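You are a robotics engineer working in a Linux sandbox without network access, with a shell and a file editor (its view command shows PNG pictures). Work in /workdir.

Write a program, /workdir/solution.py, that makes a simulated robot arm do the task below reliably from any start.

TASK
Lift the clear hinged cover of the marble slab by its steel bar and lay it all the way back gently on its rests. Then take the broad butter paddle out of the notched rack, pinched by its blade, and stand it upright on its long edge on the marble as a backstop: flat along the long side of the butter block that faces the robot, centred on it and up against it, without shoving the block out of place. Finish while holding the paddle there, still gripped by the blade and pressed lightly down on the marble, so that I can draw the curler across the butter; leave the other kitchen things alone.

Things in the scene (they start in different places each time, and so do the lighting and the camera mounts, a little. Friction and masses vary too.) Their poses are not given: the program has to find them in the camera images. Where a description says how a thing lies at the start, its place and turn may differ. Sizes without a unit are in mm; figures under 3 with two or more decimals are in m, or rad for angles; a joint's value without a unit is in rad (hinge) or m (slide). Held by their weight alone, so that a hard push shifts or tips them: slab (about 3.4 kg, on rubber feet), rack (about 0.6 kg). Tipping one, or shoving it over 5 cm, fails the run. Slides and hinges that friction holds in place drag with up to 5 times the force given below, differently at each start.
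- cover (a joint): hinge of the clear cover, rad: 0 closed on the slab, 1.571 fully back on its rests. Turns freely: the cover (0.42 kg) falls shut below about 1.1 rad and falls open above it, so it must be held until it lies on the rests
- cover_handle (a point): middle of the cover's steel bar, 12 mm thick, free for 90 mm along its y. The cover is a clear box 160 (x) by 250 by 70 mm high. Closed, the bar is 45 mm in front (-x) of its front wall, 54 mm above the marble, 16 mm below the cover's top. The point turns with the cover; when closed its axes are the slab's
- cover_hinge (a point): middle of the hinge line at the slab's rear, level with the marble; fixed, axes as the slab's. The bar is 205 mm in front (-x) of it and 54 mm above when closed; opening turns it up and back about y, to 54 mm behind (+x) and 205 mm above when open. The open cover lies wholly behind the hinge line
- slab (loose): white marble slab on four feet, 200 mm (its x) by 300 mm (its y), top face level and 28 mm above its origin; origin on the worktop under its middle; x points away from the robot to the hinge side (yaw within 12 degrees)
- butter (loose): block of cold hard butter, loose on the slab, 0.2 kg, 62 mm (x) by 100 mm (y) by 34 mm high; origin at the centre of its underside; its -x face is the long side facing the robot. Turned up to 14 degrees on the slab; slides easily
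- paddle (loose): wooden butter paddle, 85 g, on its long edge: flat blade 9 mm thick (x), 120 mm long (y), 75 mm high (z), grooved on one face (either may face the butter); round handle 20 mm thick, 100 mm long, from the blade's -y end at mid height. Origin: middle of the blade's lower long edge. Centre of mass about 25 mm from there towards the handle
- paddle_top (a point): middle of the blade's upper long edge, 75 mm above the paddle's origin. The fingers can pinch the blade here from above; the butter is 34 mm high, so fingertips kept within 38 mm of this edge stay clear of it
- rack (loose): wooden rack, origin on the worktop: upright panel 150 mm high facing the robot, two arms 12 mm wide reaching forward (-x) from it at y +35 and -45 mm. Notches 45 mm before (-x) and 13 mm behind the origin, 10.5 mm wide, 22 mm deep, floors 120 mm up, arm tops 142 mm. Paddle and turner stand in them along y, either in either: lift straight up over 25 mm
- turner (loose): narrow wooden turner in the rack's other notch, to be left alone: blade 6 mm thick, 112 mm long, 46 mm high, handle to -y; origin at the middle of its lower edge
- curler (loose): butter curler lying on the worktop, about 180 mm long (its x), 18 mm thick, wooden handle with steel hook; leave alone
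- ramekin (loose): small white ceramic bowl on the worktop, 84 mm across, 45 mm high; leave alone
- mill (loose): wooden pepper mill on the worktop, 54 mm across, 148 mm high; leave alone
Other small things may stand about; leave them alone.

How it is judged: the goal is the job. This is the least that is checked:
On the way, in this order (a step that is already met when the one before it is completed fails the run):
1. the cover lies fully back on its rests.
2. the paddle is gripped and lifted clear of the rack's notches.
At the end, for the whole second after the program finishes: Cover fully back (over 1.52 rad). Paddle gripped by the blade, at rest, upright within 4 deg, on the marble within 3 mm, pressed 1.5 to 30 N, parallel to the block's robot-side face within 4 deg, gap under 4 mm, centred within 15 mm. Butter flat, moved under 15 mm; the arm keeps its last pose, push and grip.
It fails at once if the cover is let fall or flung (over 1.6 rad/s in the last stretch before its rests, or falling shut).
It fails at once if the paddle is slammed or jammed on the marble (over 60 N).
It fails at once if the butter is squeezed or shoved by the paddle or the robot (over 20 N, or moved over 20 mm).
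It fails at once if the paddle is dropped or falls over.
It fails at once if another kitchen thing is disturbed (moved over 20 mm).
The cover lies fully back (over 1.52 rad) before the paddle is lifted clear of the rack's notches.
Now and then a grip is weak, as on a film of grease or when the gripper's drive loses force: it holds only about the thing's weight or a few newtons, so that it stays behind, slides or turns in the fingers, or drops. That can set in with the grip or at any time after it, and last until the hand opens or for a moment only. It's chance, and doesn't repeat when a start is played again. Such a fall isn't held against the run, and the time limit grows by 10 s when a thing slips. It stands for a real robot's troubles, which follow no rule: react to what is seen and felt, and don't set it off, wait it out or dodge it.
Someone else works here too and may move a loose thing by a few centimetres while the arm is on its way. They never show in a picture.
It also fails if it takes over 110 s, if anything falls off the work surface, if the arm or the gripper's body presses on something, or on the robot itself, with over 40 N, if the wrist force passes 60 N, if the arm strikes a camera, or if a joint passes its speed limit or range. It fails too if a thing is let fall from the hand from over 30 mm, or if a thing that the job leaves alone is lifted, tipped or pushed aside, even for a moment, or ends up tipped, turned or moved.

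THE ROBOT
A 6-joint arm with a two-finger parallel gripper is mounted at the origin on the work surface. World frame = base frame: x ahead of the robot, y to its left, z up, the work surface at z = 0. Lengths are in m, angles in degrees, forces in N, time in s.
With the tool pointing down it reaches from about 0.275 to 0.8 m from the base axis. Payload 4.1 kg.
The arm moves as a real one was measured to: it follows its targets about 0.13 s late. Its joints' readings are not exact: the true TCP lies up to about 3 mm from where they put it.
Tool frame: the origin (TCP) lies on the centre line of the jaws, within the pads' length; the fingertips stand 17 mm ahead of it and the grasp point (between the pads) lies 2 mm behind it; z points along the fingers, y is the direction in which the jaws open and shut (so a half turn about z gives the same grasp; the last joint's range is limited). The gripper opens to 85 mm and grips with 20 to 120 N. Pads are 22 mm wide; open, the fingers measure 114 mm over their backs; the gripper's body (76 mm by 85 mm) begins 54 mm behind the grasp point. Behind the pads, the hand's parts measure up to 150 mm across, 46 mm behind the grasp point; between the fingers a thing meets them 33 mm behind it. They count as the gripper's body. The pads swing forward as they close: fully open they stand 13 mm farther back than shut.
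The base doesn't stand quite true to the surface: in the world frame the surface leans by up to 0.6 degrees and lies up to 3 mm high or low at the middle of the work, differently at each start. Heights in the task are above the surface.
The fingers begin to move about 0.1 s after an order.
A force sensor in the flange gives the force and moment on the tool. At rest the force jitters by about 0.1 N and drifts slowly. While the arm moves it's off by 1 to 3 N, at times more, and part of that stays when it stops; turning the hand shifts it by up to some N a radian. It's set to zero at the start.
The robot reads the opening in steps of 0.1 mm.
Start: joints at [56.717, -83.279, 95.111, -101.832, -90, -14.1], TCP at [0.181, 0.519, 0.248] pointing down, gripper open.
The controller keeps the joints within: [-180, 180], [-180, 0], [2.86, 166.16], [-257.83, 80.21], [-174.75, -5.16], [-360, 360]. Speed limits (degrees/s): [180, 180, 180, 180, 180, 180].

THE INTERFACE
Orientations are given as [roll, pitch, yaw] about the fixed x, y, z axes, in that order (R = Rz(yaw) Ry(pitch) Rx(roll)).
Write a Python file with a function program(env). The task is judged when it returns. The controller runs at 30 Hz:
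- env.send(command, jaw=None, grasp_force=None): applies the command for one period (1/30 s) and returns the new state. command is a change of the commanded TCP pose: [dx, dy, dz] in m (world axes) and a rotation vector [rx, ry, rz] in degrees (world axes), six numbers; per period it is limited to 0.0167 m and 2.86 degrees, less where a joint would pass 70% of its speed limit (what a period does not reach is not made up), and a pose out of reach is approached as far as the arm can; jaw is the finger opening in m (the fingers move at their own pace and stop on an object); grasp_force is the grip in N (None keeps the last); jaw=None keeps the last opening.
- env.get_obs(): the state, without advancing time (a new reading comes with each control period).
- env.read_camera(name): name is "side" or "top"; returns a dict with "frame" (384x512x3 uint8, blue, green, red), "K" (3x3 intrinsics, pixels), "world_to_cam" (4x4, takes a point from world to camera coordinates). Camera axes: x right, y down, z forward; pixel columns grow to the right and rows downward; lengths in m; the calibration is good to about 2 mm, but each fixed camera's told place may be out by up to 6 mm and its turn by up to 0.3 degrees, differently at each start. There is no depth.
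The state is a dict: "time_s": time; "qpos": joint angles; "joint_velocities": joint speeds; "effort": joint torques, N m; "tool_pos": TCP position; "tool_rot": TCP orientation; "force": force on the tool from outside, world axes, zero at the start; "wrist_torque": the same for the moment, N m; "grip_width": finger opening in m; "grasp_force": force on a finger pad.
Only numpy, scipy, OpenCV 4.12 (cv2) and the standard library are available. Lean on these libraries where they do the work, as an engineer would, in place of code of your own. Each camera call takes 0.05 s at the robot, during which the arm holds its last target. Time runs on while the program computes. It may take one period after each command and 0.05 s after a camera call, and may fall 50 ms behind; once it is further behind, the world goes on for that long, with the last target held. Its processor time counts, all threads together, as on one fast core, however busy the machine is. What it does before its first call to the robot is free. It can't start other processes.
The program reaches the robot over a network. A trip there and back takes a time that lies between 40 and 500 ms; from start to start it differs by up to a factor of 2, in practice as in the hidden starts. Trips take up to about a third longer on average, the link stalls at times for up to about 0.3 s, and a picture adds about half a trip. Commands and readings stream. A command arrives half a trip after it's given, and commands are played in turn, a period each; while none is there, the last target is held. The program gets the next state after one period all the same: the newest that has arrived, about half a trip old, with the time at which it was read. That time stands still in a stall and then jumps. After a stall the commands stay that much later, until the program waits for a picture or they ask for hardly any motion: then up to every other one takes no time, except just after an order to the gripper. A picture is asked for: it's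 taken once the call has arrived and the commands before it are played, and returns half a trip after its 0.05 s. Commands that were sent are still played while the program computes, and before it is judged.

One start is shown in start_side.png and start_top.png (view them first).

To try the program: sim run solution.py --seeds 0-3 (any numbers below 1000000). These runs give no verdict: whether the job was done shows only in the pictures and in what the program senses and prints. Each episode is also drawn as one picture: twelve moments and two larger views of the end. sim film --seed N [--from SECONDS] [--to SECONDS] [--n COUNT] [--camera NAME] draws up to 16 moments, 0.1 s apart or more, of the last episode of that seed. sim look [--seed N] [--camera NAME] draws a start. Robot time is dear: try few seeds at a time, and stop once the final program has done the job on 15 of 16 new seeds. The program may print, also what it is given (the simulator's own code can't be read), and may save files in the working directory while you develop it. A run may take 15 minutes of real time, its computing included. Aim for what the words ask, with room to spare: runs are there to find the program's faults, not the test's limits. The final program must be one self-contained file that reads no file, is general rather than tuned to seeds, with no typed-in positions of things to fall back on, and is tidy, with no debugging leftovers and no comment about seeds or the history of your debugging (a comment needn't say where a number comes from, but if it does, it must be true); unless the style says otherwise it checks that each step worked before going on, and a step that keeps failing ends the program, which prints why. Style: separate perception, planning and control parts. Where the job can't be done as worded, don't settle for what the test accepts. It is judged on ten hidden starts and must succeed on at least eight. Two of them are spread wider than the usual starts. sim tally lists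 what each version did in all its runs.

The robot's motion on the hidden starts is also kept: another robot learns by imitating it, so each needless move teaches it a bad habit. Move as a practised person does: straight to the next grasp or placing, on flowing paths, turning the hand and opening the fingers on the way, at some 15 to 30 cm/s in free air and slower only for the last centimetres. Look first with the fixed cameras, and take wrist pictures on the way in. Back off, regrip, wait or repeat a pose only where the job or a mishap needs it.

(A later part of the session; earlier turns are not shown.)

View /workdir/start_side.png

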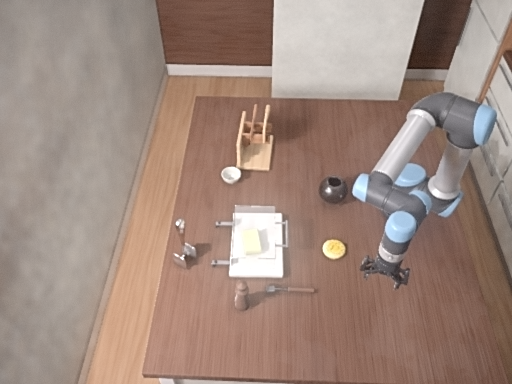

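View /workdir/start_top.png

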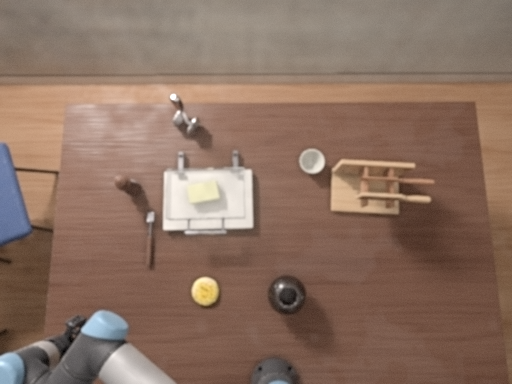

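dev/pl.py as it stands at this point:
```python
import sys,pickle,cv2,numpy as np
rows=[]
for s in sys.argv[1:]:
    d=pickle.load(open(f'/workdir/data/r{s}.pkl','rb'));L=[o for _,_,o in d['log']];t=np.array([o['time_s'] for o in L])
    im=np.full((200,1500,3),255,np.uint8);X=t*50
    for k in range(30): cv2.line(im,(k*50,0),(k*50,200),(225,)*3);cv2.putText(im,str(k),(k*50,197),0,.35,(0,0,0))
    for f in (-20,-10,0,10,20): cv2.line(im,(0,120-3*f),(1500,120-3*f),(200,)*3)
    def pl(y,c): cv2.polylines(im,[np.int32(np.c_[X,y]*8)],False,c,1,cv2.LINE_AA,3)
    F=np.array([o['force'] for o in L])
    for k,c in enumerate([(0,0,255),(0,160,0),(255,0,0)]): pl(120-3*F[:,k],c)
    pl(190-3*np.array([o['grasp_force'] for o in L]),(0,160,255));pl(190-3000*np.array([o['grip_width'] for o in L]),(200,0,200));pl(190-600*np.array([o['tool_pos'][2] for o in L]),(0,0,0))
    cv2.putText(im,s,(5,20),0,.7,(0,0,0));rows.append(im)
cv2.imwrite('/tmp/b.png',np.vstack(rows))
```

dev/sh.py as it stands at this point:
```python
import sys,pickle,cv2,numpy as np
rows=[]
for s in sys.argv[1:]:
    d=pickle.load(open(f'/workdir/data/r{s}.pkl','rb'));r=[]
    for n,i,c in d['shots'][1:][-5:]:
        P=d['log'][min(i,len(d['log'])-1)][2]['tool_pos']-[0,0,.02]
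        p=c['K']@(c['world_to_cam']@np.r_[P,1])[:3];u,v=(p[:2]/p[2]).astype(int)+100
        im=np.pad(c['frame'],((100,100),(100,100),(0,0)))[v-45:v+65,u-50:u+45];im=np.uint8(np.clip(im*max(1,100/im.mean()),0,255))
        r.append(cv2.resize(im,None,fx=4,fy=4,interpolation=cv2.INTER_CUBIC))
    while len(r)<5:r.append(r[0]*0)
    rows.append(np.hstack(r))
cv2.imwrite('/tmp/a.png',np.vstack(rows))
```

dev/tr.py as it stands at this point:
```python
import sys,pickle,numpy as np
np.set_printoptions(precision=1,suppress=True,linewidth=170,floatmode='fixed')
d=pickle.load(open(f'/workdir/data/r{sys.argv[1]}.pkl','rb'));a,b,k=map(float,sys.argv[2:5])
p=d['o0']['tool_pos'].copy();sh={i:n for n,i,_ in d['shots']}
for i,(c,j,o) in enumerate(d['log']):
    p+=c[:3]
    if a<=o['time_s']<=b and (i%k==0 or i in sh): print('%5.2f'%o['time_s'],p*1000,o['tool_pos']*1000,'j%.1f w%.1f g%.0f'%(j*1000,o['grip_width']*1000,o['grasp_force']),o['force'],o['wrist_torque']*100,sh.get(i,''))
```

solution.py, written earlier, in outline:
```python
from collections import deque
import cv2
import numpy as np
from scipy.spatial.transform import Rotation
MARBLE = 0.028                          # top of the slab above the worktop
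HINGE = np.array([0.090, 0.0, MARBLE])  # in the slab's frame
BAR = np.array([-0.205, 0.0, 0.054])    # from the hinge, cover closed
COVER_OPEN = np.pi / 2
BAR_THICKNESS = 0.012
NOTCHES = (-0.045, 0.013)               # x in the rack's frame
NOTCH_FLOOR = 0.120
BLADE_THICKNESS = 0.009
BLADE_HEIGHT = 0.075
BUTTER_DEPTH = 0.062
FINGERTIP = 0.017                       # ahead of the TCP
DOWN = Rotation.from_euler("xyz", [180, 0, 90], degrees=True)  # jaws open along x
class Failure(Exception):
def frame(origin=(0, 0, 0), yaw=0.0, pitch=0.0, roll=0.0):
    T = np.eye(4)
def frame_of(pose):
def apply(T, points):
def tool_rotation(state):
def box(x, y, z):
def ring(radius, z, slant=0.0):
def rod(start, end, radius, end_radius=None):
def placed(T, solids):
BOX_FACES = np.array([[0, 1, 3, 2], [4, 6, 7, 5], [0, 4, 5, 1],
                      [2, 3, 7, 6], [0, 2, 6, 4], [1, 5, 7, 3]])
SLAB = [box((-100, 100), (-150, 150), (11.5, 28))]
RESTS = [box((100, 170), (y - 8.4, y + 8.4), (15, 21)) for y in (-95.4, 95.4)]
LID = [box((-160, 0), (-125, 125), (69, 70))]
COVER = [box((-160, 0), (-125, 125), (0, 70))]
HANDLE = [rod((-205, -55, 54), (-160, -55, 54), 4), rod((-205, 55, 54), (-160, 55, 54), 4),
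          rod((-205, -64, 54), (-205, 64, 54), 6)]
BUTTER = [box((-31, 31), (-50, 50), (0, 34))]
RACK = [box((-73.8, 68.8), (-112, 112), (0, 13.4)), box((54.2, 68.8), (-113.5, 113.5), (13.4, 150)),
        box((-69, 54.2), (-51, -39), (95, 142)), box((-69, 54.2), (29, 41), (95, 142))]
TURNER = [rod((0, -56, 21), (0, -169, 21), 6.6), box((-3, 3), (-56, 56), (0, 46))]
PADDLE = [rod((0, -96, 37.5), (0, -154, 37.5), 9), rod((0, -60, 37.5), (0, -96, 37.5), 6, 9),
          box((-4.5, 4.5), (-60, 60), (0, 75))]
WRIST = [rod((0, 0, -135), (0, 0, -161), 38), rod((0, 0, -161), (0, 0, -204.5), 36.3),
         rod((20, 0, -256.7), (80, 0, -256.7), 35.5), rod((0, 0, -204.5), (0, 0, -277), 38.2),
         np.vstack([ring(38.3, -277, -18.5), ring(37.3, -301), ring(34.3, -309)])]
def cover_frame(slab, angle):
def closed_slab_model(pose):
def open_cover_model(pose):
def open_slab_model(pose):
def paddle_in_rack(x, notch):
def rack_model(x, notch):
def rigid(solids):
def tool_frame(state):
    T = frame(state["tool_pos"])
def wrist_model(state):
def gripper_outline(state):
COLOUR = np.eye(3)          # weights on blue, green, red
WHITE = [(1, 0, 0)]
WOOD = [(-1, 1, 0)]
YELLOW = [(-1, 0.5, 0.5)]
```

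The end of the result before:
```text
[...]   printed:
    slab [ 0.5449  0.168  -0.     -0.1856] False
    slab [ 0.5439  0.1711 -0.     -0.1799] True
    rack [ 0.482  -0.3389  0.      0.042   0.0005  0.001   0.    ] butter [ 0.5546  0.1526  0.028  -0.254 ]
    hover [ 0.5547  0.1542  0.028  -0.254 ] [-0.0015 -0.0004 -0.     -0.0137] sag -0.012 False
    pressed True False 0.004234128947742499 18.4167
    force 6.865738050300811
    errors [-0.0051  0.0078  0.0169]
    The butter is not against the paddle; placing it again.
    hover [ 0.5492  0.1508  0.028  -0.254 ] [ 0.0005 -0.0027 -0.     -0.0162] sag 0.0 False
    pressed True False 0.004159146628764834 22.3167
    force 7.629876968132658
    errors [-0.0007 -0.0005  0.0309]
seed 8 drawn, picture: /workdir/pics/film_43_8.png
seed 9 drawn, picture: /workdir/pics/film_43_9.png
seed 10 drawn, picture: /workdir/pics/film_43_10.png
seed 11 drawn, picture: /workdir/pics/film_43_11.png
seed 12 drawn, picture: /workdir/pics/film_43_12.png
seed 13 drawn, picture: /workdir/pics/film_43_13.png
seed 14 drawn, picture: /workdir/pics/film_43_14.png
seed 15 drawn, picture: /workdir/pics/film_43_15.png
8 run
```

```bash
cd /workdir/dev; python3 pl.py 8 9 10 11 12 13 14 15; python3 sh.py 9 12 14 15
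```

View /tmp/b.png

View /tmp/a.png

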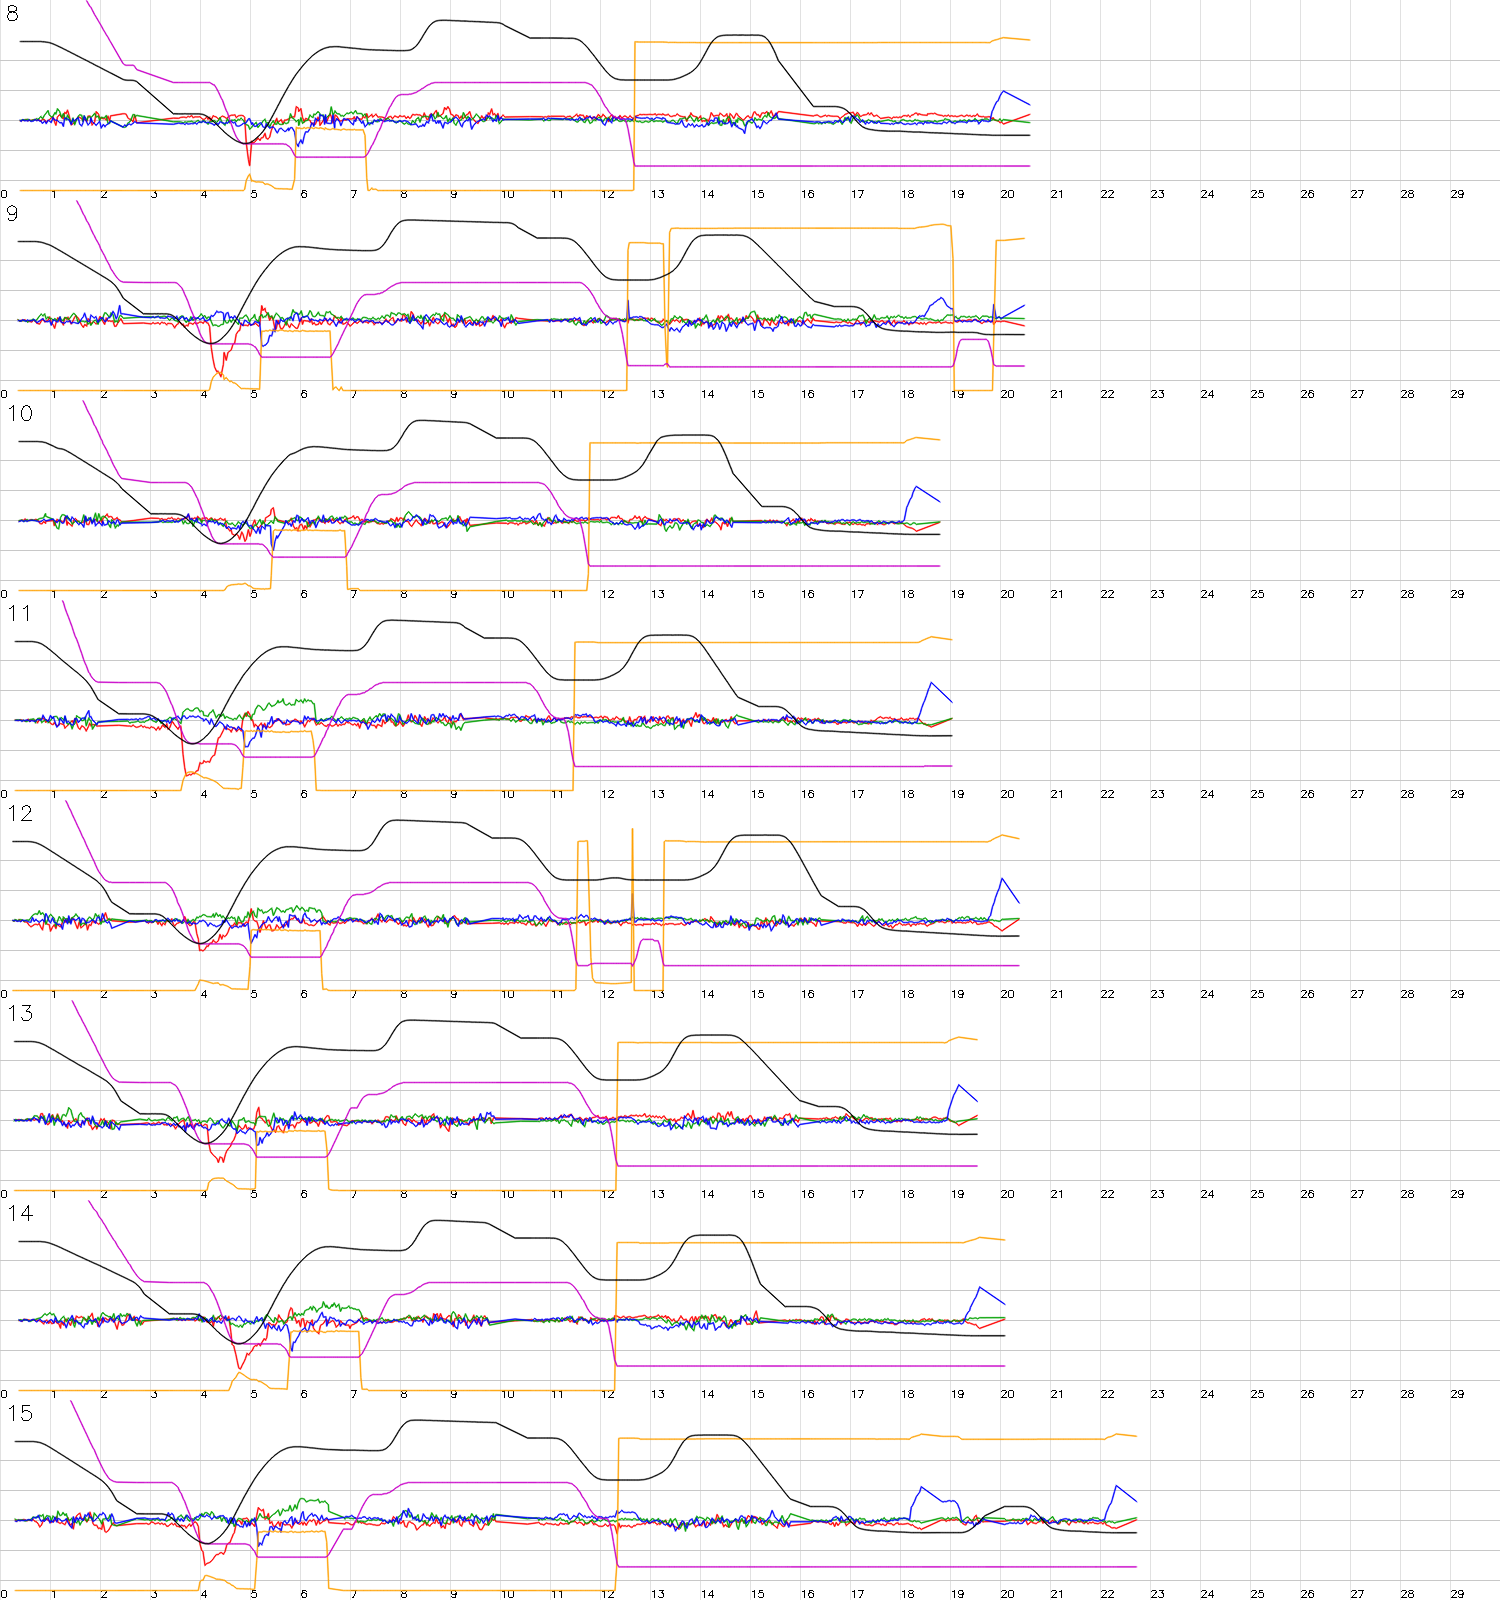

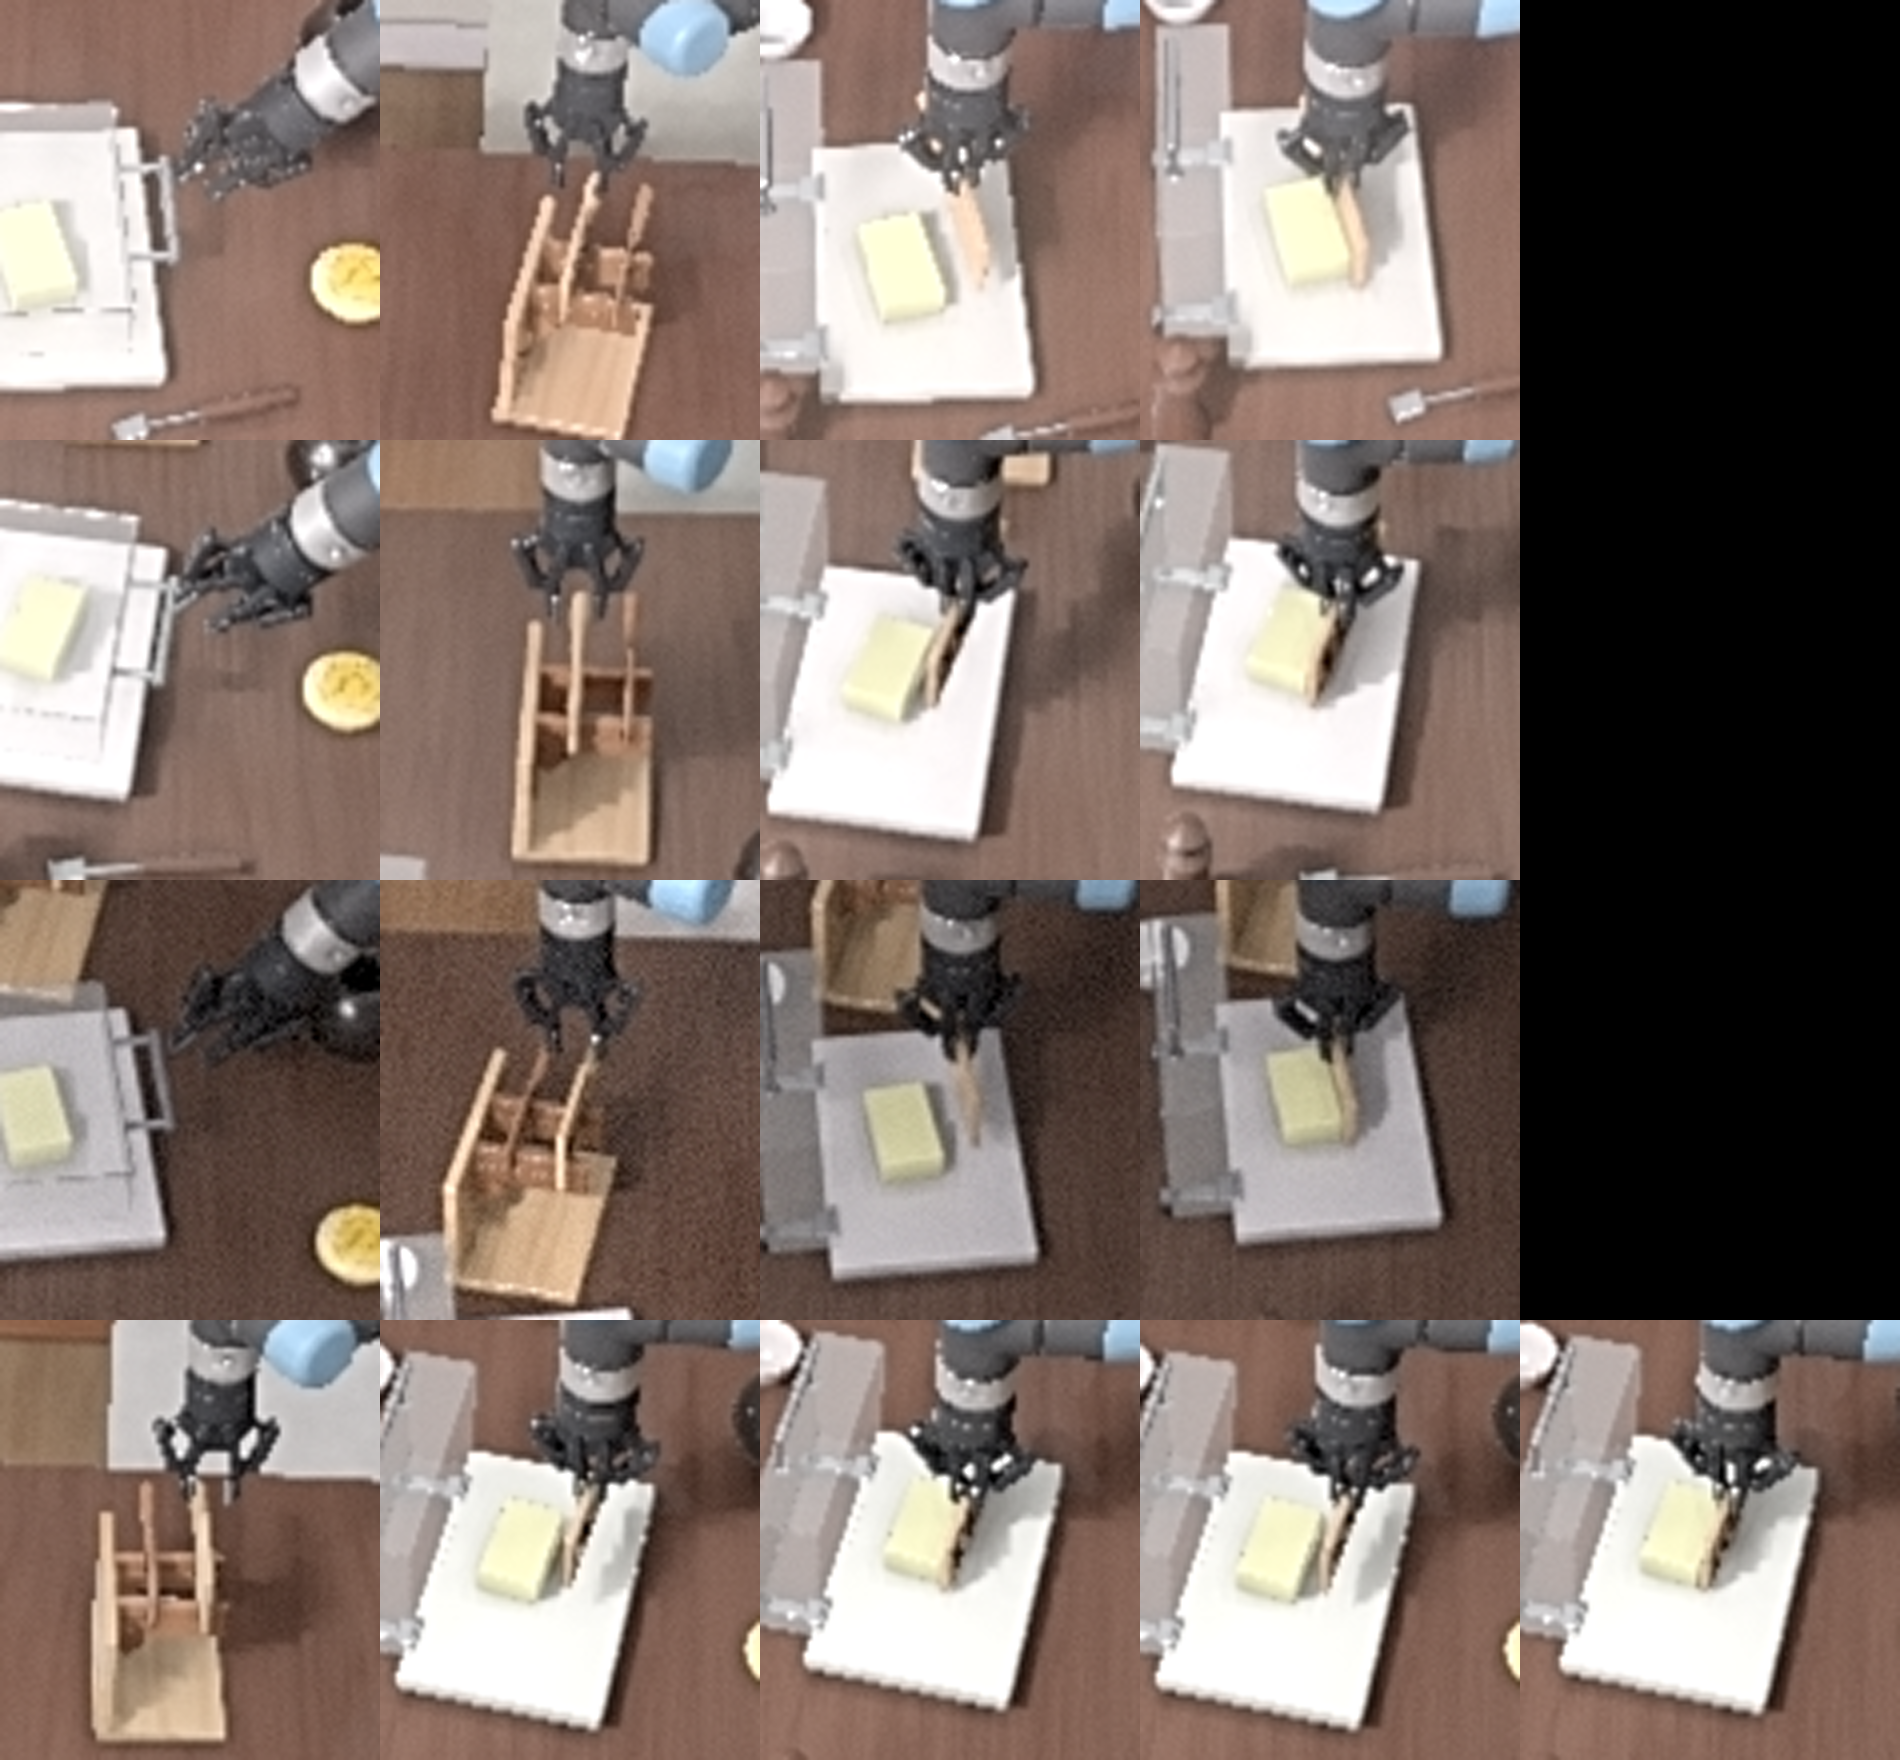

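```bash
cd /workdir/dev; python3 tr.py 11 3.4 4.4 2; cat > t10.py <<'E'
import sys,pickle,time;sys.path.insert(0,'/workdir')
import solution
from solution import *
np.set_printoptions(precision=1,suppress=True,linewidth=190,floatmode='fixed')
fo=flange_offset
for s in sys.argv[1:]:
  d=pickle.load(open(f'/workdir/data/r{s}.pkl','rb'));r=[]
  L=[o for _,_,o in d['log']];i=next(i for i,o in enumerate(L) if o['grasp_force']>.3);w=L[i]['grip_width']*1000
  for k in range(1,len(d['shots'])):
    _,i,c=d['shots'][k];o=d['log'][i][2];v=View('side',c);P0=v.project(o['tool_pos'])
    solution.flange_offset=lambda *a:np.zeros(3)
    align_to_hand(v,o);sh=-(v.project(o['tool_pos'])-P0)[0]*np.linalg.norm(v.eye-o['tool_pos'])/.4945
    f=fo(v,o);e=[sh,sh+np.sign(f[0])*np.linalg.norm(f)*1000,np.nan]
    if k>2:
        P=held_paddle(np.r_[o['tool_pos'],0,np.radians(o['tool_rot'][2]-90),0]);model=lambda x:placed(P@frame((x[0],0,x[1])),PADDLE[-1:])
        e[-1]=sh+refine(v,model,(0,0),[.002,0],[(0,-1,1)],ties=(PLAIN,)*4)[0]*1000
    r.append(e)
  print(s,'w %.1f'%w,'tilt %.0f'%(180-abs(L[d['shots'][1][1]]['tool_rot'][0])),*np.array(r).T)
E
python3 t10.py $(seq 0 15)
```

```text
 3.42 [408.5 290.6  79.2] [393.6 293.3  98.5] j16.3 w28.9 g0 [-1.1  0.9 -0.2] [20.1 98.3  3.3] 
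 3.48 [409.7 290.3  77.9] [397.5 292.7  93.5] j15.6 w26.0 g0 [-1.5  0.6  0.8] [18.5 99.0  2.1] 
 3.55 [410.5 290.2  78.1] [400.8 292.0  89.1] j15.5 w22.9 g0 [-2.9 -0.2  1.4] [19.4 98.2  2.1] 
 3.61 [411.3 290.0  80.1] [403.4 291.5  85.7] j15.5 w20.4 g0 [-1.9 -1.0  0.3] [20.4 99.0  2.5] 
 3.68 [412.2 289.9  83.6] [405.9 291.1  81.7] j15.5 w17.5 g5 [-15.6   3.3   1.5] [ 61.9 352.1   0.5] 
 3.75 [413.4 289.6  88.1] [407.3 290.9  79.0] j15.5 w16.1 g6 [-18.3   3.8   0.8] [ 75.4 417.9   0.9] 
 3.81 [415.0 289.3  93.5] [408.3 290.7  77.8] j15.5 w15.7 g6 [-18.2   3.2   1.3] [ 80.1 420.9   2.4] 
 3.88 [417.1 288.9 100.1] [409.4 290.5  78.1] j15.5 w15.7 g6 [-17.8   4.0   1.1] [ 75.1 402.8   2.9] 
 3.95 [420.0 288.4 107.9] [410.4 290.4  80.0] j15.5 w15.7 g5 [-16.7   4.1   1.4] [ 70.7 376.1   4.5] 
 4.02 [423.8 287.7 117.2] [411.5 290.2  83.4] j15.5 w15.5 g5 [-14.4   3.2   0.7] [ 65.8 341.0   5.9] 
 4.07 [428.6 286.7 127.6] [412.5 290.0  86.7] j15.5 w15.5 g4 [-13.4   1.7  -0.2] [ 61.9 315.1   5.2] 
 4.15 [434.3 285.6 138.5] [414.6 289.6  93.4] j15.5 w15.5 g4 [-13.7   1.4  -0.2] [ 60.3 304.9   5.2] 
 4.22 [440.8 284.4 149.3] [416.9 289.2 100.1] j15.5 w15.5 g4 [-12.6   2.7   0.5] [ 58.9 282.4   7.1] 
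 4.28 [447.9 283.1 159.7] [420.0 288.7 108.1] j15.5 w15.5 g3 [-11.5   2.2  -1.9] [ 54.6 255.6   9.9] 
 4.36 [455.5 281.6 169.6] [424.6 287.8 118.6] j15.3 w15.5 g2 [-5.8  1.9 -1.0] [ 51.2 211.9  11.7] 
0 w 16.4 tilt 36 [-6.7 -6.1 -4.3 -4.5] [-5.2 -4.5 -3.0 -2.9] [ nan  nan -3.7 -4.1]
1 w 15.4 tilt 38 [-0.0 -1.0  1.6  0.9] [-1.7 -2.1  1.5  1.6] [ nan  nan  0.8 -1.4]
2 w 17.0 tilt 38 [11.8 12.9 13.8 13.6] [12.8 13.6 14.2 14.6] [ nan  nan 13.5 13.5]
3 w 21.8 tilt 38 [-2.8 -1.9 -0.4 -0.2] [-1.6 -2.0  0.5  0.9] [nan nan 0.9 0.3]
4 w 14.9 tilt 36 [-0.7  1.4  1.4  1.6] [0.3 2.7 2.0 2.1] [nan nan 3.1 2.6]
5 w 15.2 tilt 38 [1.9 1.2 5.8 5.3] [1.0 2.4 5.7 4.6] [nan nan 5.1 4.7]
6 w 19.1 tilt 37 [-5.3 -4.5 -2.6 -3.2] [-1.3 -2.2  2.1  2.6] [nan nan 2.0 2.5]
7 w 16.6 tilt 38 [0.0 3.9 2.9 3.4 3.3] [1.4 4.8 4.8 5.2 5.0] [nan nan 3.8 3.7 3.7]
8 w 15.5 tilt 38 [-8.0 -7.4 -6.2 -6.5] [-4.5 -4.7 -4.7 -2.8] [ nan  nan -4.8 -4.7]
9 w 15.5 tilt 38 [3.3 6.0 5.8 5.7] [3.1 6.0 6.7 6.9] [nan nan 5.1 1.0]
10 w 15.5 tilt 38 [-4.2 -2.7 -2.0 -2.3] [-3.2 -1.1 -1.0 -1.3] [ nan  nan -1.8 -1.9]
11 w 18.6 tilt 38 [4.7 8.2 9.0 8.6] [5.5 8.2 9.1 8.3] [nan nan 9.5 8.0]
12 w 15.8 tilt 38 [ 4.8 10.5  9.6  8.8] [ 2.7  9.3 11.4  7.3] [nan nan 8.9 7.4]
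13 w 15.5 tilt 38 [-6.7 -4.9 -2.4 -3.2] [-7.5 -4.1 -3.6 -4.4] [ nan  nan -1.9 -3.0]
14 w 17.3 tilt 38 [4.9 6.6 6.5 6.1] [4.6 6.7 6.3 6.7] [nan nan 6.1 4.4]
15 w 16.7 tilt 38 [-6.6 -7.6 -3.4 -2.7 -0.9 -1.9] [-7.8 -6.4 -5.4 -2.0 -0.2 -3.7] [ nan  nan -3.6 -4.5 -1.4 -4.7]
```

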